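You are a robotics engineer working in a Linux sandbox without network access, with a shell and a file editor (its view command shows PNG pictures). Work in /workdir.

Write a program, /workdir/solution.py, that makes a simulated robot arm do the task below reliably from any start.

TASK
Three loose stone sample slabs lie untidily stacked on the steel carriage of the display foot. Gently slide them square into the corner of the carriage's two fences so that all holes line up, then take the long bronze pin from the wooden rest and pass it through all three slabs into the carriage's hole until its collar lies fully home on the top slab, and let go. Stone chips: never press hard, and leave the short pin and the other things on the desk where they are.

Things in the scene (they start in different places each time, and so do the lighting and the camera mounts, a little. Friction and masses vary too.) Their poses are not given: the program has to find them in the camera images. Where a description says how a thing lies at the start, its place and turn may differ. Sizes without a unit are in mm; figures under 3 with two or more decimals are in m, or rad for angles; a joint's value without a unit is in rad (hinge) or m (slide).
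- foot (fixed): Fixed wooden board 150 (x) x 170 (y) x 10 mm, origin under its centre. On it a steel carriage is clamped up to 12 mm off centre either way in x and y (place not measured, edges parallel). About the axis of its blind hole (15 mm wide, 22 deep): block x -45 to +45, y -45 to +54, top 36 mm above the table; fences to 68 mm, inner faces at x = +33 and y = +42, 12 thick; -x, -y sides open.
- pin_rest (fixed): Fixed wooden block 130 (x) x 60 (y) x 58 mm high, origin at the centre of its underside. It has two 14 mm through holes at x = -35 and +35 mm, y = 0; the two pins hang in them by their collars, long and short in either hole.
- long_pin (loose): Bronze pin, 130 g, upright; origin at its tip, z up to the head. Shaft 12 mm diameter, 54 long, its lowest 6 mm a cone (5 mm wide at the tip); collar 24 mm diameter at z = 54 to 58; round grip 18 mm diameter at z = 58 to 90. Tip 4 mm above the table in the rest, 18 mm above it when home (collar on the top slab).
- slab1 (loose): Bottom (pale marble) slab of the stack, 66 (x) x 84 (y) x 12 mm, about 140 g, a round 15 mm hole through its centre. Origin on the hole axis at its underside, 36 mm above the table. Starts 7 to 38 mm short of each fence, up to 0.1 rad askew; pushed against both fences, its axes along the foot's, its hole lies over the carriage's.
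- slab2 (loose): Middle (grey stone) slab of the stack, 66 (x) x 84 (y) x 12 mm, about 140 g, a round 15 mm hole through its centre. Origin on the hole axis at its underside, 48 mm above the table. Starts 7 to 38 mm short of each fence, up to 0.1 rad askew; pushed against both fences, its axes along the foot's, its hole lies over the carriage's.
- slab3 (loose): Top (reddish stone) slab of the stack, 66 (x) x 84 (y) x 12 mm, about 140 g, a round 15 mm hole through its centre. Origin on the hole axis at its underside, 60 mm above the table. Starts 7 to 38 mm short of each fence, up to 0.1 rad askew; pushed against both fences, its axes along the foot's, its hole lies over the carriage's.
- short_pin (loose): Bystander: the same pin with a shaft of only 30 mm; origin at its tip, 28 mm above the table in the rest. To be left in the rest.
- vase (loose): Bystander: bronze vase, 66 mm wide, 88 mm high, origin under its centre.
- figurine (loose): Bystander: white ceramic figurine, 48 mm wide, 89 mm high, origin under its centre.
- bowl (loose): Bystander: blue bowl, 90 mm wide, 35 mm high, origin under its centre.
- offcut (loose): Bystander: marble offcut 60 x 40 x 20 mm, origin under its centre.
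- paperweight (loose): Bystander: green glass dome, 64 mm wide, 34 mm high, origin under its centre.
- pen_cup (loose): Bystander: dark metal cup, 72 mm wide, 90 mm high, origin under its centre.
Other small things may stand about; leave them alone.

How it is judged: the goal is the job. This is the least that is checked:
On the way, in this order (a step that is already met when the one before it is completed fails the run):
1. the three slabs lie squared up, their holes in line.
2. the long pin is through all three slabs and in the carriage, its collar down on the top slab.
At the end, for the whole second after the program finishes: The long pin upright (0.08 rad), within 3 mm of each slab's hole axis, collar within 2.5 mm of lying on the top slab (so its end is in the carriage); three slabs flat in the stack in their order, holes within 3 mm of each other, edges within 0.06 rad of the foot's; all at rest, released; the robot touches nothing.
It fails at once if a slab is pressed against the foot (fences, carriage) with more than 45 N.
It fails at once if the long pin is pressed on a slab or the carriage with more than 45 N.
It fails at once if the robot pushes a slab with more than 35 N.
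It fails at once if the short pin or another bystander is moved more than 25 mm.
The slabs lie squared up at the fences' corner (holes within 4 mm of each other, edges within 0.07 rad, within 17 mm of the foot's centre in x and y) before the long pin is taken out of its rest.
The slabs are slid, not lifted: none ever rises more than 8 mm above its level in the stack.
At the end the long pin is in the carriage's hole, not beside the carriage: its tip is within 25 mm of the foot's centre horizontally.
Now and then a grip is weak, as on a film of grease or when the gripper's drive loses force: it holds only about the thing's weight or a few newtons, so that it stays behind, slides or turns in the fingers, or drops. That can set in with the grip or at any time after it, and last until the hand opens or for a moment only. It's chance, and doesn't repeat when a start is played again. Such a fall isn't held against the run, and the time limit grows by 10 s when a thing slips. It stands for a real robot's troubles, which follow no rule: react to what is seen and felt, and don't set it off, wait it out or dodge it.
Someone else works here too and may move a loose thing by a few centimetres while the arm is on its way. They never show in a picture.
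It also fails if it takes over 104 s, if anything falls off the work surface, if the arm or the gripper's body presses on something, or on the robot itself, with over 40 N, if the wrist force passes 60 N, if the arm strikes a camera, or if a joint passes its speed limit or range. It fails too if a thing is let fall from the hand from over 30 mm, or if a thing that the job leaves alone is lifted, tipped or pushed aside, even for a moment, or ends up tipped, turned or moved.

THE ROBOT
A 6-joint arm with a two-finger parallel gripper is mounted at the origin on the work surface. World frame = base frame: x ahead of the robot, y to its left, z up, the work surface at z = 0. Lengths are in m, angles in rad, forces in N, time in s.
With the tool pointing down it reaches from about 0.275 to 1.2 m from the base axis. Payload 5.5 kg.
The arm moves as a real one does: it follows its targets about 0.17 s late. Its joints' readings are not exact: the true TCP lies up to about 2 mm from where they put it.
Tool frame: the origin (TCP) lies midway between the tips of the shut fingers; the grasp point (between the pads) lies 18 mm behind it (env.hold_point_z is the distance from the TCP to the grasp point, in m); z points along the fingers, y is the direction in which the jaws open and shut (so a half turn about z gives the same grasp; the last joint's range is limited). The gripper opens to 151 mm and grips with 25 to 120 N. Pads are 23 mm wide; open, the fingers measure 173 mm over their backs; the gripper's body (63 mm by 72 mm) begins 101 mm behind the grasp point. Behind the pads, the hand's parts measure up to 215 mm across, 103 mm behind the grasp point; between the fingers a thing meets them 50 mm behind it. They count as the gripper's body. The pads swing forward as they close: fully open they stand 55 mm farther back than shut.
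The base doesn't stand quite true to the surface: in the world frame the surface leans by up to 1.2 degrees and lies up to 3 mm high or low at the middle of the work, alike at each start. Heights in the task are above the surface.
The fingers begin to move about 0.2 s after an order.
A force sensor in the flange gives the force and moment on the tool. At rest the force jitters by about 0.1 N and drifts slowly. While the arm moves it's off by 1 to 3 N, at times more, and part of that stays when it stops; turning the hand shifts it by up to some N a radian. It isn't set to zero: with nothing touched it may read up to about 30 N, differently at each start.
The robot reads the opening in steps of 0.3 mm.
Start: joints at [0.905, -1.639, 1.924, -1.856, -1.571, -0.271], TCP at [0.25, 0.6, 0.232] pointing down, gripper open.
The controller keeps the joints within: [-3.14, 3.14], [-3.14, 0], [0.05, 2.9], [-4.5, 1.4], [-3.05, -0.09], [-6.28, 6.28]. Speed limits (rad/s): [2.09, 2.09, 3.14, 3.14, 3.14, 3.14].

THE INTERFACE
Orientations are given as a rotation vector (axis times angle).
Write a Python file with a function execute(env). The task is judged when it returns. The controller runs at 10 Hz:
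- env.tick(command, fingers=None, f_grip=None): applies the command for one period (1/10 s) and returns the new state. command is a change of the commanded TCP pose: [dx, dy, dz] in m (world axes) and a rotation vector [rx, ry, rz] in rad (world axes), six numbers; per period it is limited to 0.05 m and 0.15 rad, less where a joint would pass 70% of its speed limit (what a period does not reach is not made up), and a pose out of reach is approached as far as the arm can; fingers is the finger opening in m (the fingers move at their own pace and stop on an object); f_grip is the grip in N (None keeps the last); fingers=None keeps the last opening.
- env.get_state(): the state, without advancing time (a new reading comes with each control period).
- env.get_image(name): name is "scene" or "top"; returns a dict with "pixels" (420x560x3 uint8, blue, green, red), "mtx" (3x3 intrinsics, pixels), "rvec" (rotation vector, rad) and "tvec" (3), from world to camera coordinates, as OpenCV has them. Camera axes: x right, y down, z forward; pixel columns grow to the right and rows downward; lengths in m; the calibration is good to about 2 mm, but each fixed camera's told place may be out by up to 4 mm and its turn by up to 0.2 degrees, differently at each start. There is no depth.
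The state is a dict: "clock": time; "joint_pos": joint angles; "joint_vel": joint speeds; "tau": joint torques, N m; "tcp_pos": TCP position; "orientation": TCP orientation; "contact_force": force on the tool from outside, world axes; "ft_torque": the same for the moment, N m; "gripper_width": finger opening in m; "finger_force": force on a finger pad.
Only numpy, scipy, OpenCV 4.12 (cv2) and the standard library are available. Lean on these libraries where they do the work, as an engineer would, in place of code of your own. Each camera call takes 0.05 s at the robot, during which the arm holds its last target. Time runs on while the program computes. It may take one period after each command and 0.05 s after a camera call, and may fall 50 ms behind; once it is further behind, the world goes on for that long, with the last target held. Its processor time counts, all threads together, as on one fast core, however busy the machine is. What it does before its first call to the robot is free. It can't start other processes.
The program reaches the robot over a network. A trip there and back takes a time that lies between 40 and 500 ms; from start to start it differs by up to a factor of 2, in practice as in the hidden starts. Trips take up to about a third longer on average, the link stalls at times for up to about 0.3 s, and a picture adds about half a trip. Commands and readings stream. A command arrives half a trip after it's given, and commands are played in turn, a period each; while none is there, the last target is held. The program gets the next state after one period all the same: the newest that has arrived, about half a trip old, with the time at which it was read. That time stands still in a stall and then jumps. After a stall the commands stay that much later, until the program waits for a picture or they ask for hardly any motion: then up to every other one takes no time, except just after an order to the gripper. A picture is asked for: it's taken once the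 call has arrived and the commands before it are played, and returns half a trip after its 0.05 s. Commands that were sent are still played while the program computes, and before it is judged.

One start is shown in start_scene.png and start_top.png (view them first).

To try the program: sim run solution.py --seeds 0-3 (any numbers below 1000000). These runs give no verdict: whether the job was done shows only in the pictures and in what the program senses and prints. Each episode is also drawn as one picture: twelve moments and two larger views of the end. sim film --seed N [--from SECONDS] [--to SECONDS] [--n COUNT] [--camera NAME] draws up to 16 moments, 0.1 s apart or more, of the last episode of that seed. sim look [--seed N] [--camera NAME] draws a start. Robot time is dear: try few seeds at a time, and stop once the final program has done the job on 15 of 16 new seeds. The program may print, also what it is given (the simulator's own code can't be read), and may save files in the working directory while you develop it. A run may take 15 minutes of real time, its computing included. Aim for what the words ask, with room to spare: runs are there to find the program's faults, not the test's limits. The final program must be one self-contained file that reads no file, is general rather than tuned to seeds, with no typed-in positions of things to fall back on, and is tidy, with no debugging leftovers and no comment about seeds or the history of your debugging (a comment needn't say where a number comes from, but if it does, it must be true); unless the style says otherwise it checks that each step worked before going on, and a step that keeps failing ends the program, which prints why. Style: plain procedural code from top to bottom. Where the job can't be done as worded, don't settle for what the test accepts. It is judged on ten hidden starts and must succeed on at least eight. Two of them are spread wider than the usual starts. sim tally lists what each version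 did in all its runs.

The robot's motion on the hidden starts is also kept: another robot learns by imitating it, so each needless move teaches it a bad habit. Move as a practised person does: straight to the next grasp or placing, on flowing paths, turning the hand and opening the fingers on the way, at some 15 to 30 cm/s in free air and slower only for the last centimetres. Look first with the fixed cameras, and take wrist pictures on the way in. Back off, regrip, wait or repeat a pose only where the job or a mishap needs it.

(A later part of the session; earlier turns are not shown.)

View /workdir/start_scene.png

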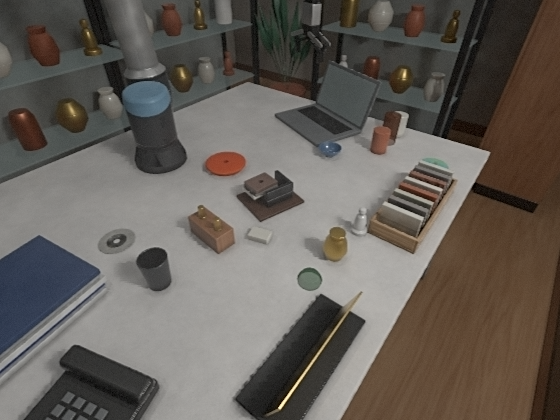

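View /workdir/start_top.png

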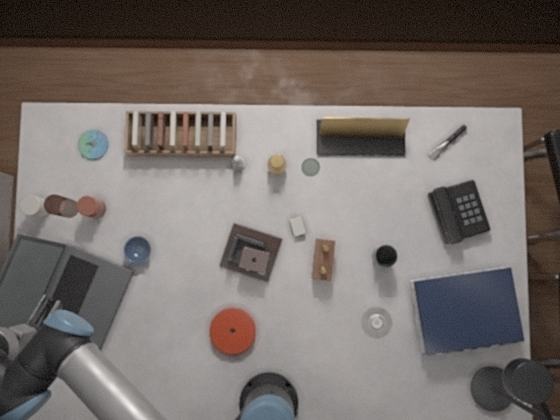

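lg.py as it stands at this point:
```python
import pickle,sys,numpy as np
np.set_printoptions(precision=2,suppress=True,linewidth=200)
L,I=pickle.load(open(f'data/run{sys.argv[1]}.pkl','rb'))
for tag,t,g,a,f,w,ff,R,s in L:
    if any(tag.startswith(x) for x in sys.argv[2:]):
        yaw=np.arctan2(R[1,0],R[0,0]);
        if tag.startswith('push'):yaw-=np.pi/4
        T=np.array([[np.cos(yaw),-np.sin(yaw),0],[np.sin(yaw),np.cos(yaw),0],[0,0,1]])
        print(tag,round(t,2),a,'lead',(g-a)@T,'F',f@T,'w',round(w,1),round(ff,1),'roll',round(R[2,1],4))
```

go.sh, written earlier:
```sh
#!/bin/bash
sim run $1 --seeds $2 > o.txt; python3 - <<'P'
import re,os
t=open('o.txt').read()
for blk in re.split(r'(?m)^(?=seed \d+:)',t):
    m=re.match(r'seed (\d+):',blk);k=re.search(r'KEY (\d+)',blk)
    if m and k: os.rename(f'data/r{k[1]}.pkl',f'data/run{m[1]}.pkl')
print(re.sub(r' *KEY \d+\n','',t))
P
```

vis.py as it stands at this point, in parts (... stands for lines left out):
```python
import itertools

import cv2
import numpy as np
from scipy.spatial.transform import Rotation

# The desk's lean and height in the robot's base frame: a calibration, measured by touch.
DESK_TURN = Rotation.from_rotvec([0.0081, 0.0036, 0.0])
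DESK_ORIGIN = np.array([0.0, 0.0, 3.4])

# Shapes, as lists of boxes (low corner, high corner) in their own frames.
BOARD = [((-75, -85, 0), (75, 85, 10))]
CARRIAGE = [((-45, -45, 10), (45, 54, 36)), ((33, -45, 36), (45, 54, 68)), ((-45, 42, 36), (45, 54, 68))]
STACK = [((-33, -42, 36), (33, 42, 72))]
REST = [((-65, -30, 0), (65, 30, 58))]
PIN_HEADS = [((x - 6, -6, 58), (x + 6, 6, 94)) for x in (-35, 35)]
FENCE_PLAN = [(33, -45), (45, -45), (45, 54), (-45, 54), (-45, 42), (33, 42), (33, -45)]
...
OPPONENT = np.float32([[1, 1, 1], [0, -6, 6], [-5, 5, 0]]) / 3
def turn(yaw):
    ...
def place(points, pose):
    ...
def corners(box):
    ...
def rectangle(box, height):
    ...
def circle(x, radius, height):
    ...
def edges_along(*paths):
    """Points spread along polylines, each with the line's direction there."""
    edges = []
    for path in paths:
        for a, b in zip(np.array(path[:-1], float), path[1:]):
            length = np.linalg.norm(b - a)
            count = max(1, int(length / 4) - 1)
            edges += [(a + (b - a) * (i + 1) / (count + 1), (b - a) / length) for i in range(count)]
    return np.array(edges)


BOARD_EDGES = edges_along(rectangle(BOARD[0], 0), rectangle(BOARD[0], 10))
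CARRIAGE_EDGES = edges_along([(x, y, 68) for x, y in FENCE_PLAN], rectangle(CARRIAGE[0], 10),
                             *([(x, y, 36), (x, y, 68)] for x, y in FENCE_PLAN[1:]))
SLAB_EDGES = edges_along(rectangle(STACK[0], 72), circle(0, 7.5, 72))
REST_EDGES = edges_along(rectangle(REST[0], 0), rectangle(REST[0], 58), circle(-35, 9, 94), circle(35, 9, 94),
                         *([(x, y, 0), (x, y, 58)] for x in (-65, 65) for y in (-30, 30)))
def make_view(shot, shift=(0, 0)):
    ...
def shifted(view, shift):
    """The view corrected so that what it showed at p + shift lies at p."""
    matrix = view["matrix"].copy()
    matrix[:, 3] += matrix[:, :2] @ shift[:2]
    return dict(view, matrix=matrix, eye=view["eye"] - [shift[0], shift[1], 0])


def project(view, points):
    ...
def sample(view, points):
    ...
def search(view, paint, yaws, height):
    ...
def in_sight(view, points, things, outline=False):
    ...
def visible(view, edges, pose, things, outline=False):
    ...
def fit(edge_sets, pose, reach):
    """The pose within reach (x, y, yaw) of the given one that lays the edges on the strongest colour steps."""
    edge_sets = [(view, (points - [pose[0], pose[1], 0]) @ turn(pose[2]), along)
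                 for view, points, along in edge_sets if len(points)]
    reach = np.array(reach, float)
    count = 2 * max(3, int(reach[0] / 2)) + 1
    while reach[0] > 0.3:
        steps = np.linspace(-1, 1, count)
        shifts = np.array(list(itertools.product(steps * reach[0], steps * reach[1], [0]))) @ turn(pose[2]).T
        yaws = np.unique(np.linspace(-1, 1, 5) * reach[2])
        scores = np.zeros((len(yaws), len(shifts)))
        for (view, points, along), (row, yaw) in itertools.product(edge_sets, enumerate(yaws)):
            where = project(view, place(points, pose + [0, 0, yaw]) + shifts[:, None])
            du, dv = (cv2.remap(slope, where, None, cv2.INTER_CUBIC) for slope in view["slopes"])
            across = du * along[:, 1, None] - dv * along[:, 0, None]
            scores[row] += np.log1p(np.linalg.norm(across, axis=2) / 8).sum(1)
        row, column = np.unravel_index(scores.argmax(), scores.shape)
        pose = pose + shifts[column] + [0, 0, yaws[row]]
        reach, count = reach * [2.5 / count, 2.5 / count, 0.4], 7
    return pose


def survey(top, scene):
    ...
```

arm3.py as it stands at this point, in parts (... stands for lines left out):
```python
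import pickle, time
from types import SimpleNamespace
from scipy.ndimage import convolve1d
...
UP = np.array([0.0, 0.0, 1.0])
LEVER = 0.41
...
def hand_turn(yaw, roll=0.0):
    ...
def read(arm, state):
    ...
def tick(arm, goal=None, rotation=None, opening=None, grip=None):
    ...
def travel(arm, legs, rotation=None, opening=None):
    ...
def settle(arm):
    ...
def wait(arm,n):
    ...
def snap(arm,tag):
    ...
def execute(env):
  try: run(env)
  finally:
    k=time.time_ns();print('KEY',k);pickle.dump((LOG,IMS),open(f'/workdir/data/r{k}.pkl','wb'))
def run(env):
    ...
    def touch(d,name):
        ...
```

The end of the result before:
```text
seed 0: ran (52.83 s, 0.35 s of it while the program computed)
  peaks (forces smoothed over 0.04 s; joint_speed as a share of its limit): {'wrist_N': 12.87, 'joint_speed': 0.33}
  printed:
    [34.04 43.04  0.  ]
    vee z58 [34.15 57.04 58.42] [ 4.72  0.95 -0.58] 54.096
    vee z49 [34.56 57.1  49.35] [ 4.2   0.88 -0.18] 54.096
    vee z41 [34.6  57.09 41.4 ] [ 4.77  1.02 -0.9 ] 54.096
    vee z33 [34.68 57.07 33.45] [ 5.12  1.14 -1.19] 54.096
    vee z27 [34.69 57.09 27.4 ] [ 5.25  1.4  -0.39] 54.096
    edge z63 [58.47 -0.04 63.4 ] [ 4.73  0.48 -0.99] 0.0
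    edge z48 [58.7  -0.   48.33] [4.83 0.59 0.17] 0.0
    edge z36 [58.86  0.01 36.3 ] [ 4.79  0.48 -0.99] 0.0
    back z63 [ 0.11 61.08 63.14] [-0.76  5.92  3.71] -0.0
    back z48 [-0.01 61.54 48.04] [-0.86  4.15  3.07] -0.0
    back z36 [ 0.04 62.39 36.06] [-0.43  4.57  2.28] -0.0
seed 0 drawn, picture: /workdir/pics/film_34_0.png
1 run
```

```bash
cd /workdir; cat > solution.py <<'E'
"""Squares three slabs against the carriage's fences and pins them with the long pin.

Lengths are in mm and in the desk's frame (z = 0 on its surface) unless said otherwise.
A pose is (x, y, yaw). The two pins look alike in the rest, so they are told apart by
touch: a long shaft can be rocked only half as far in its hole as a short one.
"""
import itertools
from types import SimpleNamespace

import cv2
import numpy as np
from scipy.ndimage import convolve1d
from scipy.spatial.transform import Rotation

# The desk's lean and height in the robot's base frame: a calibration, measured by touch.
DESK_TURN = Rotation.from_rotvec([0.0081, 0.0036, 0.0])
DESK_ORIGIN = np.array([0.0, 0.0, 3.4])
UP = np.array([0.0, 0.0, 1.0])

# Shapes, as lists of boxes (low corner, high corner) in their own frames.
BOARD = [((-75, -85, 0), (75, 85, 10))]
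CARRIAGE = [((-45, -45, 10), (45, 54, 36)), ((33, -45, 36), (45, 54, 68)), ((-45, 42, 36), (45, 54, 68))]
STACK = [((-33, -42, 36), (33, 42, 72))]
REST = [((-65, -30, 0), (65, 30, 58))]
PIN_HEADS = [((x - 6, -6, 58), (x + 6, 6, 94)) for x in (-35, 35)]
FENCE_PLAN = [(33, -45), (45, -45), (45, 54), (-45, 54), (-45, 42), (33, 42), (33, -45)]
SLAB_HALF = np.array([33.0, 42.0])
STACK_TOP = 72.0
REST_TOP = 58.0
SHAFT = 54.0

# The hand.
PERIOD = 0.1
LEVER = 0.41           # m from the force sensor to the fingertips
PAD_EDGE = 12.0        # from the TCP to the side of the pads
OPENING = 40.0         # for pushing and for passing over a pin's head
GRIP = 40.0            # N
EMPTY = 12.0           # a smaller opening holds no pin
PUSH_HEIGHT = 39.3     # of the TCP: the fingertips are then level with the middle of the bottom slab
CLEAR_HEIGHT = 115.0   # above everything in the work area
ABOVE_COLLAR = 6.5     # of the TCP over the underside of a held pin's collar
HOVER = 30.0           # of a carried pin's tip over the hole it is to enter
YIELD = 0.035          # mm a period that the hand gives way for each N from the side

FIRM_PUSH = 10.0       # N: well over the stack's sliding friction
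LONG_PLAY = 0.092      # rad: between the rocking play of the long pin and that of the short one

# Turns blue, green, red into brightness and two emphasised colour differences.
OPPONENT = np.float32([[1, 1, 1], [0, -6, 6], [-5, 5, 0]]) / 3


# ---------------------------------------------------------------- geometry

def turn(yaw):
    return np.array([[np.cos(yaw), -np.sin(yaw), 0], [np.sin(yaw), np.cos(yaw), 0], [0, 0, 1]])


def place(points, pose):
    """Points of a thing's own frame, the thing standing at the pose."""
    return np.asarray(points, float) @ turn(pose[2]).T + [pose[0], pose[1], 0]


def level(point, height):
    return np.array([point[0], point[1], height], float)


def rectangle(box, height):
    (x0, y0, _), (x1, y1, _) = box
    return [(x0, y0, height), (x1, y0, height), (x1, y1, height), (x0, y1, height), (x0, y0, height)]


def circle(x, radius, height):
    return [(x + radius * np.cos(a), radius * np.sin(a), height) for a in np.linspace(0, 2 * np.pi, 17)]


def edges_along(*paths):
    """Points spread along polylines, each with the line's direction there."""
    edges = []
    for path in paths:
        for a, b in zip(np.array(path[:-1], float), path[1:]):
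            length = np.linalg.norm(b - a)
            count = max(1, int(length / 4) - 1)
            edges += [(a + (b - a) * (i + 1) / (count + 1), (b - a) / length) for i in range(count)]
    return np.array(edges)


BOARD_EDGES = edges_along(rectangle(BOARD[0], 0), rectangle(BOARD[0], 10))
CARRIAGE_EDGES = edges_along([(x, y, 68) for x, y in FENCE_PLAN], rectangle(CARRIAGE[0], 10),
                             *([(x, y, 36), (x, y, 68)] for x, y in FENCE_PLAN[1:]))
SLAB_EDGES = edges_along(rectangle(STACK[0], STACK_TOP), circle(0, 7.5, STACK_TOP))
REST_EDGES = edges_along(rectangle(REST[0], 0), rectangle(REST[0], REST_TOP), circle(-35, 9, 94), circle(35, 9, 94),
                         *([(x, y, 0), (x, y, REST_TOP)] for x in (-65, 65) for y in (-30, 30)))


# ---------------------------------------------------------------- seeing

def shifted(view, shift):
    """The view corrected so that what it showed at p + shift lies at p."""
    matrix = view["matrix"].copy()
    matrix[:, 3] += matrix[:, :2] @ shift[:2]
    return dict(view, matrix=matrix, eye=view["eye"] - level(shift, 0))


def look(env, name, offset=(0, 0)):
    shot = env.get_image(name)
    camera = Rotation.from_rotvec(np.ravel(shot["rvec"]))
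    rotation = (camera * DESK_TURN).as_matrix()
    origin = camera.apply(DESK_ORIGIN) + 1000 * np.ravel(shot["tvec"])
    pixels = cv2.GaussianBlur(shot["pixels"].astype(np.float32), (0, 0), 0.6)
    opponent = cv2.transform(pixels, OPPONENT)
    slopes = [cv2.Sobel(opponent, -1, 1, 0, scale=1 / 8), cv2.Sobel(opponent, -1, 0, 1, scale=1 / 8)]
    return shifted({"pixels": pixels, "slopes": slopes, "eye": -rotation.T @ origin,
                    "matrix": shot["mtx"] @ np.c_[rotation, origin]}, offset)


def project(view, points):
    image = points @ view["matrix"][:, :3].T + view["matrix"][:, 3]
    return (image[..., :2] / image[..., 2:]).astype(np.float32)


def sample(view, points):
    """Colours at a grid of points."""
    return cv2.remap(view["pixels"], project(view, points), None, cv2.INTER_LINEAR, borderMode=cv2.BORDER_REPLICATE)


def level_grid(low, high, step, height):
    grid = np.mgrid[low[0]:high[0]:step, low[1]:high[1]:step]
    return np.dstack([*grid, np.full_like(grid[0], height)])


def search(view, paint, yaws, height):
    """Match score and coarse pose of a thing anywhere in front of the robot; paint lists (boxes, offset, colour)."""
    step = 5.0
    grid = level_grid((150, -650), (950, 650), step, height)
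    plan = sample(view, grid)
    plan = cv2.transform(np.log((plan + 10) / (np.median(plan, (0, 1)) + 10)), OPPONENT)
    outermost = paint[0][0][0]
    half = int(np.hypot(*outermost[1][:2]) / step) + 3
    best = -1.0, None
    for yaw in yaws:
        template = np.full((2 * half + 1, 2 * half + 1, 3), 160, np.float32)
        for boxes, offset, colour in paint:
            for box in boxes:
                outline = place(np.add(rectangle(box, 0), offset), (0, 0, yaw))
                cv2.fillConvexPoly(template, np.int32(16 * (outline[:, 1::-1] / step + half)), colour, shift=4)
        template = cv2.GaussianBlur(cv2.transform(np.log((template + 10) / 170), OPPONENT), (0, 0), 0.8)
        _, score, _, (column, row) = cv2.minMaxLoc(cv2.matchTemplate(plan, template, cv2.TM_CCOEFF_NORMED))
        if score > best[0]:
            best = score, level(grid[row + half, column + half], yaw)
    return best


def visible(view, edges, pose, things, outline=False):
    """The view, the edge points that none of the (boxes, pose) things hides, and their directions in the picture.

    For an outline, points with one of the things behind them are left out too.
    """
    points = place(edges[:, 0], pose)
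    along = project(view, place(edges.sum(1), pose)) - project(view, points)
    seen = np.ones(len(points), bool)
    for boxes, where in things:
        start = (points - level(where, 0)) @ turn(where[2])
        ray = (view["eye"] - points) @ turn(where[2])
        for low, high in boxes:
            a, b = (np.add(low, 0.02) - start) / ray, (np.subtract(high, 0.02) - start) / ray
            enter, leave = np.minimum(a, b).max(1), np.maximum(a, b).min(1)
            seen &= (enter > leave) | ((leave < 0) & (not outline))
    return view, points[seen], along[seen]


def fit(edge_sets, pose, reach):
    """The pose within reach (x, y, yaw) of the given one that lays the edges on the strongest colour steps."""
    edge_sets = [(view, (points - level(pose, 0)) @ turn(pose[2]), along)
                 for view, points, along in edge_sets if len(points)]
    reach = np.array(reach, float)
    count = 2 * max(3, int(reach[0] / 2)) + 1
    while reach[0] > 0.3:
        steps = np.linspace(-1, 1, count)
        shifts = np.array(list(itertools.product(steps * reach[0], steps * reach[1], [0]))) @ turn(pose[2]).T
        yaws = np.unique(np.linspace(-1, 1, 5) * reach[2])
        scores = np.zeros((len(yaws), len(shifts)))
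        for (view, points, along), (row, yaw) in itertools.product(edge_sets, enumerate(yaws)):
            where = project(view, place(points, pose + [0, 0, yaw]) + shifts[:, None])
            du, dv = (cv2.remap(slope, where, None, cv2.INTER_CUBIC) for slope in view["slopes"])
            across = du * along[:, 1, None] - dv * along[:, 0, None]
            scores[row] += np.log1p(np.linalg.norm(across, axis=2) / 8).sum(1)
        row, column = np.unravel_index(scores.argmax(), scores.shape)
        pose = pose + shifts[column] + [0, 0, yaws[row]]
        reach, count = reach * [2.5 / count, 2.5 / count, 0.4], 7
    return pose


def survey(env):
    """Poses of the carriage's hole, the top slab and the rest, midway between what the two cameras say."""
    top, scene = look(env, "top"), look(env, "scene")
    foot_paint = [(BOARD, 0, (50, 52, 68)), (CARRIAGE, 0, (55, 55, 55)), (STACK, -22, (100, 104, 124))]
    rest_paint = [(REST, 0, (80, 102, 140)), (PIN_HEADS, 0, (90, 135, 165))]
    foot_score, board = search(top, foot_paint, np.arange(-np.pi, np.pi, np.pi / 16), 20)
    rest_score, rest = search(top, rest_paint, np.arange(-np.pi / 2, np.pi / 2, np.pi / 16), REST_TOP)
    if min(foot_score, rest_score) < 0.5:
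        raise RuntimeError("the foot or the pin rest is not to be seen")
    board = fit([visible(top, BOARD_EDGES, board, [(BOARD, board)], True)], board, (10, 10, 0.14))
    rest = fit([visible(top, REST_EDGES, rest, [(REST, rest)])], rest, (10, 10, 0.16))
    slab = level(place([-22, -22, 0], board), board[2])
    slab = fit([visible(top, SLAB_EDGES, slab, [])], slab, (24, 24, 0.14))

    # How far the scene camera disagrees with the top camera: overall first, then at the foot.
    things = [(BOARD, board), (STACK, slab), (REST + PIN_HEADS, rest)]
    foot_edges = [visible(scene, BOARD_EDGES, board, things + [(CARRIAGE, board)], True),
                  visible(scene, SLAB_EDGES, slab, things)]
    gap = fit(foot_edges + [visible(scene, REST_EDGES, rest, things)], np.zeros(3), (20, 20, 0))
    gap += fit([(shifted(scene, gap), *edges[1:]) for edges in foot_edges], np.zeros(3), (3, 3, 0))
    offsets = {"top": -gap / 2, "scene": gap / 2}
    views = [shifted(top, offsets["top"]), shifted(scene, offsets["scene"])]
    board, slab, rest = (pose + gap / 2 for pose in (board, slab, rest))

    things = [(BOARD, board), (STACK, slab), (REST + PIN_HEADS, rest)]
    with_carriage = things + [(CARRIAGE, board)]
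    board = fit([visible(view, BOARD_EDGES, board, with_carriage, True) for view in views], board, (2, 2, 0.03))
    hole = fit([visible(view, CARRIAGE_EDGES, board, with_carriage) for view in views], board, (12, 12, 0))
    rest = (rest + fit([visible(views[1], REST_EDGES, rest, things)], rest, (6, 6, 0.02))) / 2
    return SimpleNamespace(hole=hole, slab=slab, rest=rest, offsets=offsets, backdrop=views[1])


def find_slab_hole(view, near):
    """Place of the top slab's hole, a dark spot in an evenly lit ring; None if it is hidden."""
    grid = level_grid(near[:2] - 75, near[:2] + 75, 1.0, STACK_TOP)
    plan = sample(view, grid).mean(2)
    radius = np.hypot(*np.mgrid[-20:21, -20:21])
    disc, ring = (np.float32(mask / mask.sum()) for mask in (radius < 6.5, (radius > 12) & (radius < 20)))
    around = cv2.filter2D(plan, -1, ring)
    spread = np.sqrt(np.maximum(cv2.filter2D(plan ** 2, -1, ring) - around ** 2, 0))
    score = (around - cv2.filter2D(plan, -1, disc) - 1.5 * spread) / (around + 20)
    _, best, _, (column, row) = cv2.minMaxLoc(score[20:-20, 20:-20])
    print("hole score", round(best, 2), grid[row + 20, column + 20, :2] - near[:2])  # DEV
    return level(grid[row + 20, column + 20], 0) if best > 0.06 else None


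# ---------------------------------------------------------------- moving

def pointing_down(yaw):
    return Rotation.from_euler("xz", [np.pi, yaw])


def read(arm, state):
    """Takes in a state. Side forces come from the moments, which are much quieter than the forces."""
    arm.at = DESK_TURN.inv().apply(1000 * state["tcp_pos"] - DESK_ORIGIN)
    arm.turned = DESK_TURN.inv() * Rotation.from_rotvec(state["orientation"])
    arm.width = 1000 * state["gripper_width"]
    arm.squeeze = state["finger_force"]
    moment = state["ft_torque"]
    arm.force = np.array([-moment[1] / LEVER, moment[0] / LEVER, state["contact_force"][2]]) - arm.tare


def connect(env):
    arm = SimpleNamespace(env=env, tare=np.zeros(3))
    read(arm, env.get_state())
    arm.goal, arm.rotation = arm.at, arm.turned
    return arm


def zero_force(arm):
    arm.tare, arm.force = arm.tare + arm.force, np.zeros(3)


def tick(arm, goal=None, rotation=None, opening=None):
    goal = arm.goal if goal is None else goal
    rotation = arm.rotation if rotation is None else rotation
    command = DESK_TURN.apply([(goal - arm.goal) / 1000, (rotation * arm.rotation.inv()).as_rotvec()])
    arm.goal, arm.rotation = goal, rotation
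    read(arm, arm.env.tick(command.ravel(), None if opening is None else opening / 1000, GRIP))


def travel(arm, legs, opening=None, carrying=False):
    """Flows through legs of (point, speed in mm/s[, rotation]), rounding the corners.

    When carrying, it breaks off and returns False as soon as the hand is empty.
    """
    start = arm.rotation
    knots, times = [np.r_[arm.goal, 0, 0, 0]], [0.0]
    for point, speed, *rotation in legs:
        knots.append(np.r_[point, (rotation[0] * start.inv()).as_rotvec() if rotation else knots[-1][3:]])
        change = knots[-1] - knots[-2]
        times.append(times[-1] + max(np.linalg.norm(change[:3]) / speed, np.linalg.norm(change[3:]) / 1.3))
    clock = np.arange(-2, np.ceil(times[-1] / PERIOD) + 3) * PERIOD
    path = np.stack([np.interp(clock, times, column) for column in np.transpose(knots)], 1)
    for step in convolve1d(path, np.array([1, 2, 3, 2, 1]) / 9, axis=0, mode="nearest")[1:]:
        tick(arm, step[:3], Rotation.from_rotvec(step[3:]) * start, opening)
        if carrying and arm.width < EMPTY:
            return False
    return True


def wait_until(arm, done, periods=15):
    for _ in range(periods):
        if done():
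            return True
        tick(arm)
    return done()


def arrive(arm):
    wait_until(arm, lambda: np.linalg.norm(arm.at - arm.goal) < 1.0)


def give_way(arm):
    return level(np.clip(YIELD * arm.force, -0.4, 0.4), 0)


def let_go(arm):
    tick(arm, opening=OPENING)
    if not wait_until(arm, lambda: arm.width > 26):
        raise RuntimeError("the fingers do not open")


# ---------------------------------------------------------------- squaring the slabs

def push_start(desk, axis):
    """Where the fingers come down for the push along the foot's x (0) or y (1): behind all three slabs."""
    slab = (desk.slab - desk.hole) @ turn(desk.hole[2])
    gap = max(min(12 - slab[axis], 38), -slab[axis]) + 9
    behind = -(SLAB_HALF[axis] + PAD_EDGE + gap)
    return place([behind, min(slab[1], 0), PUSH_HEIGHT] if axis == 0 else [-4, behind, PUSH_HEIGHT], desk.hole)


def push(arm, desk, axis):
    """Slides the stack against a fence; returns how far beyond the expected place it stopped.

    The arm is stiff and hears late, so near the fence the command keeps only a short lead
    over the last known position: that bounds the force.
    """
    axes = turn(desk.hole[2])
    ahead, side = axes[:, axis], axes[:, 1 - axis]
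    expected = desk.hole @ ahead - SLAB_HALF[axis] - PAD_EDGE
    for _ in range(150):
        remaining, load = expected - arm.at @ ahead, -arm.force @ ahead
        if load > FIRM_PUSH:
            print("push", axis, remaining, arm.force @ axes)  # DEV
            tick(arm, arm.goal + ahead * ((arm.at - arm.goal) @ ahead - 1.5))
            return -remaining
        if remaining < -20:
            break
        lead = 2.2 + 0.45 * max(0, remaining - 9)
        step = np.clip(lead - (arm.goal - arm.at) @ ahead, 0, 5)
        # The second push leans lightly on the first fence, to keep the slabs along it.
        lean = 0.02 * step - YIELD * max(0, -arm.force @ side - 1.5) if axis == 1 else 0
        tick(arm, arm.goal + step * ahead + lean * side)
    raise RuntimeError("the slabs met no fence")


def move_frame(desk, shift):
    """Corrects everything the cameras have told by a shift that was felt."""
    desk.hole, desk.slab, desk.rest = desk.hole + shift, desk.slab + shift, desk.rest + shift
    desk.offsets = {name: offset - shift for name, offset in desk.offsets.items()}
    desk.backdrop = shifted(desk.backdrop, -shift)


def square_slabs(arm, desk, legs):
    """Pushes the stack to each fence in turn, the two fingers spread along its face so that it cannot wedge askew.

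    Takes the legs that lead clear of the last job, and returns those that lead clear of this one.
    """
    axes = turn(desk.hole[2])
    yaw = (desk.hole[2] + np.pi / 2) % np.pi - np.pi / 2
    travel(arm, legs + [(level(push_start(desk, 0), CLEAR_HEIGHT), 280, pointing_down(yaw))], OPENING)
    seen = find_slab_hole(look(arm.env, "scene", desk.offsets["scene"]), desk.slab)
    legs = []
    if seen is not None and np.linalg.norm((seen - desk.slab)[:2]) > 6:
        desk.slab = level(seen, desk.slab[2])
        legs = [(level(push_start(desk, 0), CLEAR_HEIGHT), 150)]

    for axis in (0, 1):
        travel(arm, legs + [(push_start(desk, axis), 120)])
        zero_force(arm)
        move_frame(desk, axes[:, axis] * push(arm, desk, axis))
        back = arm.goal - 7 * axes[:, axis]
        legs = [(back, 50), (level(back, 88), 130), (level(push_start(desk, 1), 88), 150, pointing_down(yaw + np.pi / 2))]
    desk.slab = desk.hole
    return [(back, 50), (level(back, CLEAR_HEIGHT), 170)]


def slabs_still_square(arm, desk):
    """False if a camera shows the top slab away from the corner and none shows it there."""
    square = True
    for name in ("scene", "top"):
        seen = find_slab_hole(look(arm.env, name, desk.offsets[name]), desk.hole)
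        if seen is not None:
            square = np.linalg.norm((seen - desk.hole)[:2]) < 5
            desk.slab = desk.hole if square else level(seen, desk.hole[2])
            if square:
                break
    return square


# ---------------------------------------------------------------- the pins

def reach_pin(arm, spot, legs):
    """Comes down over a pin in the rest and orders the fingers shut."""
    travel(arm, legs + [(level(spot, CLEAR_HEIGHT), 250), (level(spot, REST_TOP + ABOVE_COLLAR), 100)])
    arrive(arm)
    zero_force(arm)
    tick(arm, opening=EMPTY - 4)


def take_hold(arm):
    """Waits for the grip, then eases the collar just off the rest and the shaft off the hole's wall."""
    if not wait_until(arm, lambda: arm.squeeze > 0.6 * GRIP, 10) or arm.width < EMPTY:
        return False
    tick(arm, arm.goal + 1.4 * UP)
    for count in range(20):
        if count >= 3 and np.linalg.norm(arm.force[:2]) < 0.5:
            zero_force(arm)
            return True
        tick(arm, arm.goal + give_way(arm))
    return False


def rocking_play(arm):
    """The angle through which the held pin swings about its hole's mouth, felt no further than needed."""
    upright, origin = arm.rotation, arm.goal
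    hinge = upright.apply([1, 0, 0])
    pivot = level(origin, REST_TOP)

    def tilt(angle):
        swing = Rotation.from_rotvec(angle * hinge)
        tick(arm, pivot + swing.apply(origin - pivot), swing * upright)

    angle, play = 0.0, 0.0
    for way in (1, -1):
        limit = min(0.07, LONG_PLAY + 0.004 - play)
        touched = False
        for _ in range(60):
            reached = way * (arm.turned * upright.inv()).as_rotvec() @ hinge
            touched = -way * arm.force @ np.cross(UP, hinge) > 1.5
            if touched or reached > limit - 0.003:
                break
            angle = way * min(way * angle + (0.015 if way * angle < 0 else 0.006), limit, max(reached, 0) + 0.025)
            tilt(angle)
        print("rock", way, round(reached, 3), touched, arm.force, arm.width)  # DEV
        play += reached if touched else np.inf
        if not touched:
            break
    for share in (0.7, 0.3, 0.0):
        tilt(share * angle)
    return play


def set_back(arm):
    """Leaves a pin that was only eased up where it was; returns the legs that lead clear of it."""
    tick(arm, level(arm.goal, REST_TOP + ABOVE_COLLAR + 0.3))
    let_go(arm)
    return [(level(arm.goal, CLEAR_HEIGHT), 150)]


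def lower_pin(arm, seat):
    """Passes the held pin into the hole under it until it bears; seat is the TCP's height with the collar home."""
    zero_force(arm)
    for _ in range(250):
        gap = arm.at[2] - seat
        if arm.force[2] > 5 or arm.width < EMPTY or gap < -5:
            break
        entering = 3.0 + 0.6 * max(0, gap - SHAFT, SHAFT - 7 - gap)
        seating = 1.0 + 0.4 * max(0, gap - 3)
        height = np.clip(arm.at[2] - min(entering, seating, 8 if gap < SHAFT else 20), arm.goal[2] - 6, arm.goal[2])
        tick(arm, level(arm.goal + give_way(arm), height))
    print("lowered", gap, arm.force, arm.width)  # DEV
    tick(arm, level(arm.goal, arm.at[2] + 0.1))
    return gap


def do_job(env):
    arm = connect(env)
    desk = survey(env)
    print("offsets", desk.offsets["scene"])  # DEV
    legs = square_slabs(arm, desk, [])
    spots = sorted(place([(-35, 0, 0), (35, 0, 0)], desk.rest), key=lambda spot: np.linalg.norm(spot - arm.goal))
    for spot in spots:
        reach_pin(arm, spot, legs)
        print("square", slabs_still_square(arm, desk))
        print("hold", take_hold(arm), arm.goal - spot)
        if rocking_play(arm) < LONG_PLAY:
            break
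        legs = set_back(arm)
    else:
        raise RuntimeError("no long pin")
    seat = STACK_TOP + ABOVE_COLLAR
    ok = travel(arm, [(arm.goal + 110 * UP, 130), (level(desk.hole, seat + SHAFT + HOVER), 220)], carrying=True)
    find_slab_hole(look(env, "scene", desk.offsets["scene"]), desk.hole)
    if not ok:
        look(env, "top")
        raise RuntimeError("lost")
    lower_pin(arm, seat)
    print("moved", (arm.goal - desk.hole) @ turn(desk.hole[2]))
    let_go(arm)
    travel(arm, [(level(arm.goal, 150), 150)])
    look(env, "scene")


def execute(env):
    try:
        do_job(env)
    except RuntimeError as reason:
        print("Stopped:", reason)
E
cat > wrap.txt <<'E'


import pickle as _p, time as _t, sys as _s
np.set_printoptions(precision=2,suppress=True,linewidth=200)
_LOG=[];_IMS=[];_execute=execute;_tick=tick;_A=[None];_survey=survey;_D=[None]
def tick(arm,*a,**k):
    _tick(arm,*a,**k);_A[0]=arm;s=arm.env.get_state()
    _LOG.append((_s._getframe(1).f_code.co_name,s['clock'],arm.goal,arm.at,arm.force,arm.width,arm.squeeze,arm.turned.as_matrix(),s))
def survey(env):
    _D[0]=_survey(env);return _D[0]
class _Env:
    def __init__(s,e):s.e=e;s.tick=e.tick;s.get_state=e.get_state
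    def get_image(s,n):
        im=s.e.get_image(n);d=_D[0]
        _IMS.append((n,im,None if _A[0] is None else (_A[0].goal,_A[0].rotation.as_matrix()),None if d is None else {k:v for k,v in vars(d).items() if k!='backdrop'},s.e.get_state()['clock']));return im
def execute(env):
    k=_t.time_ns();print('KEY',k)
    try:_execute(_Env(env))
    finally:_p.dump((_LOG,_IMS),open(f'/workdir/data/r{k}.pkl','wb'))
E
cat > dev.sh <<'E'
#!/bin/bash
cat solution.py wrap.txt $2 > dev.py; ./go.sh dev.py $1 | grep -v drawn | sed 's/peaks (forces.*limit)://'
E
chmod +x dev.sh; sed -i "/tag.startswith('push'):yaw/d" lg.py; ./dev.sh 1-4
```

```text
seed 1: ran (30.87 s, 0.4 s of it while the program computed)
   {'wrist_N': 21.71, 'joint_speed': 0.43}
  printed:
    offsets [ 2.68 -4.83  0.  ]
    hole score 0.33 [ 0. -2.]
    push 0 0.6057460014491198 [-11.76  -0.26  11.01]
    push 1 3.10285876795308 [ -2.97 -11.19   3.99]
    hole score 0.48 [-1. -1.]
    square True
    hold True [-0.1   0.02 65.9 ]
    rock 1 0.032 True [ 1.58  0.43 -1.38] 15.456
    rock -1 0.033 True [-1.92 -0.7   0.25] 15.456
    hole score 0.47 [-2.  0.]
    lowered 0.16977693806883565 [-2.32  0.    7.74] 15.456
    moved [ 0.08 -0.3  78.46]
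seed 2: ran (29.97 s, 0.42 s of it while the program computed)
   {'wrist_N': 16.19, 'joint_speed': 0.42}
  printed:
    offsets [-3.36  0.43  0.  ]
    hole score 0.51 [ 0. -1.]
    push 0 2.9443911037739667 [-10.76   0.37   8.55]
    push 1 0.7385914496998396 [ -2.31 -10.14  -0.03]
    hole score 0.5 [2. 1.]
    square True
    hold True [-0.03 -0.01 65.9 ]
    rock 1 0.068 False [ 0.51 -0.05  0.3 ] 18.216
    hole score 0.47 [2. 1.]
    square True
    hold True [-0.03 -0.01 65.9 ]
    rock 1 0.05 True [ 1.86 -0.09 -1.04] 15.456
    rock -1 0.045 False [-0.37  0.04  0.26] 15.456
    Stopped: no long pin
seed 3: ran (42.62 s, 0.39 s of it while the program computed)
   {'wrist_N': 13.72, 'joint_speed': 0.42}
  printed:
    offsets [0.2  0.67 0.  ]
    hole score 0.47 [ 0. -1.]
    push 0 1.8376303905369014 [-10.07   0.01   8.16]
    push 1 -2.0806043571130317 [ -1.75 -10.49   0.53]
    hole score 0.51 [2. 1.]
    square True
    hold True [ 0.57  0.13 65.9 ]
    rock 1 0.03 True [ 2.04  0.48 -0.5 ] 15.456
    rock -1 0.063 False [-0.89 -0.1   0.24] 15.456
    hole score 0.49 [1. 2.]
    square True
    hold True [ 0.65  0.16 65.9 ]
    rock 1 0.018 True [ 2.24  0.35 -1.55] 15.456
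    rock -1 0.049 True [-1.61 -0.42  0.79] 15.456
    hole score 0.49 [2. 1.]
    lowered 0.283284407953559 [-1.16  0.39  5.18] 15.456
    moved [ 1.43 -0.35 78.7 ]
seed 4: ran (35.37 s, 0.4 s of it while the program computed)
   {'wrist_N': 19.93, 'joint_speed': 0.41}
  printed:
    offsets [-0.63  1.73  0.  ]
    hole score 0.3 [0. 0.]
    push 0 -4.797994591146221 [-11.64   0.51  10.32]
    push 1 2.4246068775347567 [ -2.52 -10.63   0.39]
    hole score 0.35 [ 1. -1.]
    square True
    hold True [-0.31 -0.05 65.9 ]
    rock 1 0.049 True [1.77 0.51 0.1 ] 15.456
    rock -1 0.014 True [-1.43 -0.49 -0.02] 15.456
    hole score 0.35 [ 1. -1.]
    lowered 0.2622400181362252 [-1.61  1.03  6.79] 15.456
    moved [ 0.51  0.82 78.58]
4 run
```

```bash
cd /workdir; python3 lg.py 2 take tilt reach wait set let | awk '$2>16'| cut -d' ' -f1,2,6-; echo;  python3 lg.py 3 take tilt | head -60| cut -d' ' -f1,2,6-
```

```text
wait_until 18.92 68.36] lead [ 0.1  -0.1  -3.86] F [-0.02  0.   -0.4 ] w 40.0 0.0 roll -0.0004
wait_until 19.02 66.08] lead [ 0.04 -0.07 -1.58] F [-0.03  0.   -0.68] w 40.0 0.0 roll -0.0003
wait_until 19.12 65.09] lead [ 0.05 -0.03 -0.59] F [-0.02  0.02 -0.26] w 40.0 0.0 roll -0.0002
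reach_pin 19.22 64.7 ] lead [ 0.01 -0.01 -0.2 ] F [-0.01 -0.02 -0.13] w 40.0 0.0 roll -0.0001
wait_until 19.53 64.55] lead [-0.03  0.01 -0.05] F [ 0.02 -0.   -0.11] w 24.3 0.0 roll -0.0
wait_until 19.63 64.84] lead [-0.08  0.32 -0.34] F [-0.51  1.33  5.25] w 15.5 39.5 roll 0.0005
take_hold 19.73 64.83] lead [-0.06  0.29  1.07] F [-0.46  1.13  5.21] w 15.5 39.5 roll 0.0005
take_hold 19.83 64.89] lead [-0.06  0.32  1.01] F [ 0.03 -0.19 -0.68] w 16.6 21.0 roll 0.0005
take_hold 19.93  65.28] lead [-0.01  0.1   0.62] F [ 0.02 -0.21 -0.41] w 17.7 3.9 roll 0.0001
take_hold 20.03 65.59] lead [-0.    0.02  0.31] F [ 0.01 -0.23 -0.29] w 17.7 3.7 roll -0.0001
tilt 20.13 65.81] lead [-0.04 -0.03  0.09] F [ 0.01 -0.1  -0.52] w 17.7 3.7 roll -0.0
tilt 20.23 65.88] lead [ 0.01 -0.07  0.02] F [-0.07 -0.19 -0.6 ] w 17.7 3.7 roll -0.0006
tilt 20.33 65.9 ] lead [-0.01 -0.14 -0.  ] F [-0.25  0.02 -0.17] w 17.7 3.7 roll -0.0036
tilt 20.43 65.91] lead [ 0.01 -0.11 -0.01] F [-0.13  0.29  0.39] w 17.7 3.7 roll -0.0084
tilt 20.53 65.94] lead [ 0.02 -0.08 -0.05] F [-0.02  0.34 -0.03] w 17.7 3.7 roll -0.0139
tilt 20.63  65.97] lead [-0.02 -0.07 -0.07] F [-0.03  0.39  0.52] w 17.7 3.7 roll -0.0196
tilt 20.73 65.93] lead [-0.02 -0.12 -0.03] F [-0.03  0.43  0.04] w 17.7 3.7 roll -0.0257
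tilt 20.83 65.9 ] lead [ 0.04 -0.13 -0.01] F [-0.02 -0.    0.07] w 17.7 3.7 roll -0.0316
tilt 20.93  65.92] lead [-0.01 -0.06 -0.03] F [-0.05 -0.2   0.15] w 17.7 3.7 roll -0.0375
tilt 21.03 65.93] lead [ 0.01 -0.07 -0.05] F [-0.04 -0.29  0.  ] w 17.9 3.7 roll -0.0435
tilt 21.13 65.93] lead [ 0.01 -0.06 -0.05] F [-0.03 -0.39  0.18] w 17.9 3.7 roll -0.0496
tilt 21.23 65.92] lead [ 0.01 -0.06 -0.04] F [-0.02 -0.44  0.23] w 17.9 3.7 roll -0.0556
tilt 21.33 272.77  65.92] lead [-0.01  0.01 -0.04] F [-0.02 -0.49  0.41] w 17.9 3.7 roll -0.0613
tilt 21.43 65.92] lead [ 0.01  0.07 -0.04] F [-0.02 -0.56 -0.12] w 17.9 3.7 roll -0.0659
tilt 21.53  65.94] lead [ 0.01  0.12 -0.06] F [-0.02 -0.51  0.3 ] w 18.2 3.7 roll -0.0682
tilt 21.63 65.92] lead [-0.03  0.27 -0.03] F [ 0.03 -0.69  0.2 ] w 18.2 3.7 roll -0.0692
tilt 21.73 65.96] lead [-0.03  0.55 -0.06] F [ 0.03 -0.55  0.33] w 18.2 3.4 roll -0.0676
tilt 21.83 65.93] lead [-0.01  0.72 -0.03] F [ 0.03 -1.02 -0.3 ] w 18.2 1.9 roll -0.0565
set_back 21.93  65.91] lead [-0.04  0.59 -1.11] F [-0.   -0.97  0.27] w 17.7 3.3 roll -0.0369
let_go 22.03  65.84] lead [-0.04  0.27 -1.04] F [-0.03 -0.53  0.51] w 17.7 3.7 roll -0.0176
wait_until 22.13 65.41] lead [-0.07  0.11 -0.61] F [ 0.04 -0.68  1.09] w 17.7 3.8 roll -0.007
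wait_until 22.23 65.19] lead [-0.04  0.16 -0.39] F [ 0.01 -0.57  1.01] w 17.7 3.8 roll -0.0025
wait_until 22.33  64.94] lead [-0.01  0.04 -0.14] F [0.   0.26 0.67] w 30.6 0.0 roll -0.001
wait_until 24.03 67.16] lead [ 0.03 -0.09 -2.66] F [0.02 0.21 0.06] w 40.0 0.0 roll -0.0003
wait_until 24.13 65.52] lead [ 0.   -0.11 -1.02] F [0.01 0.2  1.05] w 40.0 0.0 roll -0.0003
wait_until 24.23 64.87] lead [ 0.   -0.   -0.37] F [-0.01  0.21  1.08] w 40.0 0.0 roll -0.0002
reach_pin 24.33 64.66] lead [-0.04  0.   -0.16] F [ 0.04  0.01 -0.07] w 40.0 0.0 roll -0.0001
wait_until 24.67  64.55] lead [-0.03  0.04 -0.05] F [ 0.02  0.01 -0.09] w 24.3 0.0 roll -0.0
wait_until 24.77 64.86] lead [-0.09  0.31 -0.36] F [-0.49  1.3   4.07] w 15.5 39.7 roll 0.0005
take_hold 24.87  64.86] lead [-0.07  0.28  1.04] F [-0.4   1.12  4.3 ] w 15.5 39.7 roll 0.0005
take_hold 24.97  64.95] lead [-0.09  0.28  0.95] F [ 0.1  -0.31  0.76] w 15.5 39.6 roll 0.0005
take_hold 25.07 65.23] lead [-0.    0.    0.67] F [ 0.01  0.04 -1.62] w 15.5 39.8 roll -0.0001
take_hold 25.17 65.59] lead [ 0.01 -0.01  0.31] F [ 0.01  0.04 -1.72] w 15.5 39.8 roll -0.0001
tilt 25.27 65.77] lead [ 0.   -0.05  0.13] F [ 0.03 -0.01 -0.03] w 15.5 39.8 roll -0.0001
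tilt 25.37 65.77] lead [ 0.06 -0.21  0.13] F [ 0.01  0.05 -0.19] w 15.5 39.8 roll -0.0009
tilt 25.47 65.8 ] lead [ 0.   -0.22  0.1 ] F [ 0.03 -0.03 -0.  ] w 15.5 39.8 roll -0.0038
tilt 25.57  65.79] lead [ 0.04 -0.24  0.1 ] F [ 0.   -0.07  0.54] w 15.5 39.8 roll -0.0086
tilt 25.67 65.86] lead [ 0.04 -0.11  0.04] F [ 0.03 -0.12  0.3 ] w 15.5 39.8 roll -0.014
tilt 25.77 65.86] lead [-0.   -0.16  0.03] F [ 0.02 -0.17  0.07] w 15.5 39.8 roll -0.0198
tilt 25.87 65.81] lead [ 0.04 -0.19  0.09] F [ 0.   -0.23  0.13] w 15.5 39.8 roll -0.0258
tilt 25.97 65.83] lead [ 0.04 -0.18  0.06] F [ 0.01 -0.3   0.4 ] w 15.5 39.8 roll -0.0318
tilt 26.07 65.85] lead [ 0.04 -0.13  0.04] F [ 0.02 -0.73  0.15] w 15.5 39.8 roll -0.0377
tilt 26.17 65.85] lead [ 0.03 -0.09  0.04] F [ 0.03 -1.25 -0.41] w 15.5 39.8 roll -0.0436
tilt 26.27 65.85] lead [-0.01 -0.09  0.03] F [ 0.01 -1.86 -1.04] w 15.5 39.8 roll -0.0496
tilt 26.37 65.86] lead [0.02 0.14 0.03] F [ 0.02 -2.48 -1.71] w 15.5 39.8 roll -0.0555
tilt 26.47 65.9 ] lead [ 0.04  0.45 -0.01] F [ 0.1  -2.17 -1.07] w 15.5 39.8 roll -0.0594
tilt 26.57  65.9 ] lead [-0.    0.53  0.  ] F [ 0.08 -1.3  -0.62] w 15.5 39.8 roll -0.0548
tilt 26.67 65.87] lead [-0.04  0.4   0.03] F [ 0.05 -0.54 -0.04] w 15.5 39.9 roll -0.0443
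tilt 26.77 65.81] lead [0.   0.32 0.09] F [ 0.04 -0.28  0.27] w 15.5 39.9 roll -0.0312
tilt 26.87 65.81] lead [0.02 0.23 0.09] F [-0.   -0.2   0.43] w 15.5 39.9 roll -0.0168
tilt 26.97 65.8 ] lead [-0.01  0.11  0.1 ] F [-0.    0.02  0.02] w 15.5 39.9 roll -0.0029
tilt 27.07 65.8 ] lead [ 0.   -0.01  0.1 ] F [ 0.02  0.09 -0.03] w 15.5 39.9 roll 0.0074
tilt 27.17 65.83] lead [0.01 0.03 0.07] F [0.02 0.15 0.02] w 15.5 39.9 roll 0.0151
tilt 27.27 65.8 ] lead [0.03 0.01 0.1 ] F [0.03 0.16 0.04] w 15.5 39.9 roll 0.0209
tilt 27.37 65.79] lead [-0.02  0.04  0.1 ] F [0.02 0.22 0.13] w 15.5 39.9 roll 0.0266
tilt 27.47 65.81] lead [0.03 0.07 0.08] F [0.01 0.25 0.21] w 15.5 39.9 roll 0.0325
tilt 27.57 65.81] lead [ 0.01 -0.    0.08] F [ 0.03  0.34 -0.05] w 15.5 39.9 roll 0.0382
tilt 27.67 65.8 ] lead [ 0.   -0.09  0.09] F [0.04 0.38 0.55] w 15.5 39.9 roll 0.0425
tilt 27.77 65.79] lead [ 0.03 -0.11  0.11] F [0.02 0.37 0.26] w 15.5 39.9 roll 0.0446
tilt 27.87 65.8 ] lead [ 0.03 -0.2   0.09] F [0.01 0.37 0.52] w 15.5 39.9 roll 0.0456
tilt 27.97 65.77] lead [ 0.04 -0.4   0.13] F [-0.01  0.46  0.64] w 15.5 39.9 roll 0.0446
tilt 28.07 65.77] lead [ 0.   -0.5   0.13] F [0.02 0.43 0.21] w 15.5 39.9 roll 0.0372
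set_back 28.17 65.81] lead [ 0.02 -0.26 -1.01] F [0.02 0.21 0.23] w 15.5 39.9 roll 0.0245
let_go 28.27 65.74] lead [ 0.01 -0.07 -0.94] F [ 0.04 -0.07  0.41] w 15.5 39.9 roll 0.0117
wait_until 28.37 65.26] lead [-0.01  0.01 -0.46] F [-0.   -0.04  0.45] w 15.5 39.9 roll 0.0046
wait_until 28.47 64.96] lead [ 0.03 -0.01 -0.16] F [-0.1   0.1   1.23] w 15.5 40.1 roll 0.0016
wait_until 28.57 64.89] lead [-0.01  0.06 -0.09] F [ 0.01 -0.01  1.25] w 28.4 0.0 roll 0.0007

take_hold 20.16 64.9 ] lead [0.08 0.46 1.  ] F [0.35 0.13 5.05] w 15.5 39.5 roll 0.0009
take_hold 20.26 64.93] lead [0.07 0.4  0.97] F [ 0.2  -1.12  1.98] w 15.5 39.6 roll 0.0008
take_hold 20.36  65.28] lead [0.1  0.22 0.62] F [ 0.07 -3.13 -2.68] w 15.5 39.9 roll 0.0005
take_hold 20.46 65.67] lead [0.06 0.11 0.23] F [ 0.08 -3.03 -3.13] w 15.5 39.9 roll 0.0005
take_hold 20.56 65.83] lead [ 0.03 -0.    0.07] F [ 0.05 -2.91 -3.03] w 15.5 39.9 roll 0.0004
take_hold 20.66 65.91] lead [ 0.06 -0.06 -0.01] F [ 0.02 -2.55 -2.76] w 15.5 39.9 roll 0.0004
take_hold 20.76 65.9 ] lead [ 0.03 -0.16 -0.  ] F [ 0.   -2.   -2.31] w 15.5 39.9 roll 0.0003
take_hold 20.86 65.87] lead [ 0.04 -0.14  0.03] F [-0.02 -1.36 -1.91] w 15.5 39.9 roll 0.0001
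take_hold 20.96 65.83] lead [ 0.06 -0.2   0.07] F [-0.05 -0.77 -1.28] w 15.5 39.9 roll 0.0
take_hold 21.06 65.85] lead [ 0.01 -0.16  0.05] F [-0.04 -0.39 -1.17] w 15.5 40.0 roll -0.0
tilt 21.16 65.83] lead [ 0.01 -0.17  0.07] F [0.01 0.25 0.17] w 15.5 40.0 roll -0.0001
tilt 21.26  65.85] lead [ 0.05 -0.17  0.05] F [0.03 0.31 0.3 ] w 15.5 40.0 roll -0.0004
tilt 21.36 65.85] lead [ 0.03 -0.2   0.05] F [0.07 0.39 0.43] w 15.5 40.0 roll -0.003
tilt 21.46 65.81] lead [-0.01 -0.25  0.09] F [0.06 0.29 0.56] w 15.5 40.0 roll -0.0077
tilt 21.56 65.8 ] lead [ 0.02 -0.21  0.1 ] F [ 0.08 -0.15  0.2 ] w 15.5 40.0 roll -0.013
tilt 21.66 65.89] lead [ 0.   -0.11  0.01] F [ 0.11 -0.75 -0.24] w 15.5 40.1 roll -0.0186
tilt 21.76 65.84] lead [ 0.03 -0.09  0.05] F [ 0.07 -1.39 -0.29] w 15.5 40.1 roll -0.0245
tilt 21.86  65.89] lead [ 0.01 -0.01 -0.  ] F [ 0.11 -2.1  -0.5 ] w 15.5 40.0 roll -0.0304
tilt 21.96 65.9 ] lead [ 0.01  0.19 -0.01] F [ 0.09 -2.71 -1.19] w 15.5 40.0 roll -0.0362
tilt 22.06 65.98] lead [ 0.03  0.47 -0.08] F [ 0.15 -2.63 -1.26] w 15.5 39.9 roll -0.041
tilt 22.16  65.93] lead [ 0.07  0.58 -0.03] F [ 0.15 -1.96 -0.66] w 15.5 39.9 roll -0.0379
tilt 22.26 65.95] lead [ 0.06  0.54 -0.05] F [ 0.06 -0.71  1.38] w 15.5 40.2 roll -0.0281
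tilt 22.36 65.84] lead [0.03 0.31 0.06] F [0.08 0.04 1.2 ] w 15.5 40.2 roll -0.0153
tilt 22.46 65.85] lead [0.05 0.22 0.05] F [0.1  0.41 0.66] w 15.5 40.2 roll -0.0015
tilt 22.56 65.82] lead [0.02 0.04 0.08] F [0.1  0.45 0.74] w 15.5 40.2 roll 0.0091
tilt 22.66 65.83] lead [-0.01  0.03  0.07] F [0.06 0.55 0.5 ] w 15.5 40.2 roll 0.017
tilt 22.76 65.84] lead [-0.01  0.03  0.05] F [0.08 0.54 0.73] w 15.5 40.2 roll 0.0218
tilt 22.86 65.81] lead [0.02 0.06 0.08] F [0.07 0.55 0.23] w 15.5 40.2 roll 0.0265
tilt 22.96 65.83] lead [-0.    0.09  0.06] F [0.1  0.63 0.8 ] w 15.5 40.2 roll 0.0319
tilt 23.06  65.83] lead [-0.01  0.09  0.06] F [0.06 0.66 0.48] w 15.5 40.2 roll 0.0376
tilt 23.16 65.83] lead [0.01 0.09 0.06] F [0.06 0.71 0.28] w 15.5 40.2 roll 0.0435
tilt 23.26 65.78] lead [0.01 0.04 0.1 ] F [0.08 0.77 0.68] w 15.5 40.2 roll 0.0494
tilt 23.36 65.77] lead [ 0.01 -0.02  0.11] F [0.08 0.83 0.56] w 15.5 40.2 roll 0.0553
tilt 23.46 65.77] lead [ 0.01 -0.09  0.11] F [0.06 0.9  0.23] w 15.5 40.2 roll 0.0605
tilt 23.56 65.77] lead [ 0.03 -0.09  0.11] F [0.06 0.9  0.24] w 15.5 40.2 roll 0.0634
tilt 23.66 65.8 ] lead [-0.   -0.23  0.09] F [0.05 0.9  0.2 ] w 15.5 40.2 roll 0.0647
tilt 23.76 65.76] lead [-0.03 -0.56  0.14] F [0.07 1.01 0.04] w 15.5 40.2 roll 0.064
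tilt 23.86 65.72] lead [-0.04 -0.68  0.18] F [0.07 0.9  0.3 ] w 15.5 40.2 roll 0.0553
take_hold 26.99 64.92] lead [0.04 0.49 0.98] F [0.49 0.49 6.14] w 15.7 39.4 roll 0.001
take_hold 27.09 64.95] lead [0.08 0.45 0.95] F [ 0.3  -1.02  2.44] w 15.5 39.6 roll 0.0008
take_hold 27.19 65.27] lead [0.06 0.23 0.63] F [-0.02 -3.57 -3.27] w 15.5 39.9 roll 0.0005
take_hold 27.29 65.65] lead [0.03 0.1  0.25] F [-0.   -3.67 -3.34] w 15.5 39.9 roll 0.0005
take_hold 27.39 65.85] lead [ 0.01 -0.01  0.05] F [-0.01 -3.56 -3.6 ] w 15.5 39.9 roll 0.0005
take_hold 27.49 65.91] lead [ 0.01 -0.11 -0.01] F [ 0.03 -3.07 -3.24] w 15.5 39.9 roll 0.0004
take_hold 27.59  65.92] lead [-0.   -0.16 -0.02] F [ 0.09 -2.35 -3.15] w 15.5 39.9 roll 0.0003
take_hold 27.69 65.88] lead [-0.01 -0.2   0.02] F [ 0.14 -1.51 -2.27] w 15.5 40.0 roll 0.0002
take_hold 27.79 65.85] lead [ 0.03 -0.21  0.05] F [ 0.13 -0.81 -1.62] w 15.5 40.1 roll 0.0001
take_hold 27.89 65.83] lead [ 0.01 -0.2   0.07] F [ 0.08 -0.32 -1.36] w 15.5 40.2 roll -0.0
tilt 27.99 65.86] lead [ 0.01 -0.15  0.04] F [-0.08  0.22  0.17] w 15.5 40.2 roll -0.0
tilt 28.09  65.81] lead [-0.   -0.19  0.09] F [-0.15  0.3   0.09] w 15.5 40.2 roll -0.0004
tilt 28.19  65.78] lead [-0.01 -0.29  0.12] F [-0.1   0.31  0.14] w 15.5 40.2 roll -0.0032
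tilt 28.29 65.82] lead [ 0.02 -0.21  0.08] F [-0.11 -0.1   0.  ] w 15.5 40.2 roll -0.0076
tilt 28.39  65.88] lead [ 0.04 -0.11  0.02] F [-0.06 -1.26 -0.77] w 15.5 40.2 roll -0.0128
tilt 28.49 65.92] lead [ 0.04  0.01 -0.03] F [-0.06 -2.26 -1.55] w 15.5 40.1 roll -0.0184
tilt 28.59 65.89] lead [-0.01  0.16  0.01] F [-0.04 -3.29 -2.14] w 15.5 40.0 roll -0.0243
tilt 28.69 65.96] lead [ 0.04  0.5  -0.06] F [ 0.03 -3.6  -1.73] w 15.5 40.0 roll -0.029
tilt 28.79 65.96] lead [ 0.07  0.61 -0.06] F [ 0.07 -2.3  -0.45] w 15.5 40.2 roll -0.0259
tilt 28.89 65.97] lead [ 0.07  0.47 -0.07] F [-0.02 -0.57  0.31] w 15.5 40.4 roll -0.0161
tilt 28.99  65.82] lead [0.01 0.15 0.08] F [-0.12  0.34  0.39] w 15.5 40.3 roll -0.0039
tilt 29.09  65.8 ] lead [-0.01  0.05  0.1 ] F [-0.09  0.36  0.42] w 15.5 40.3 roll 0.0064
```

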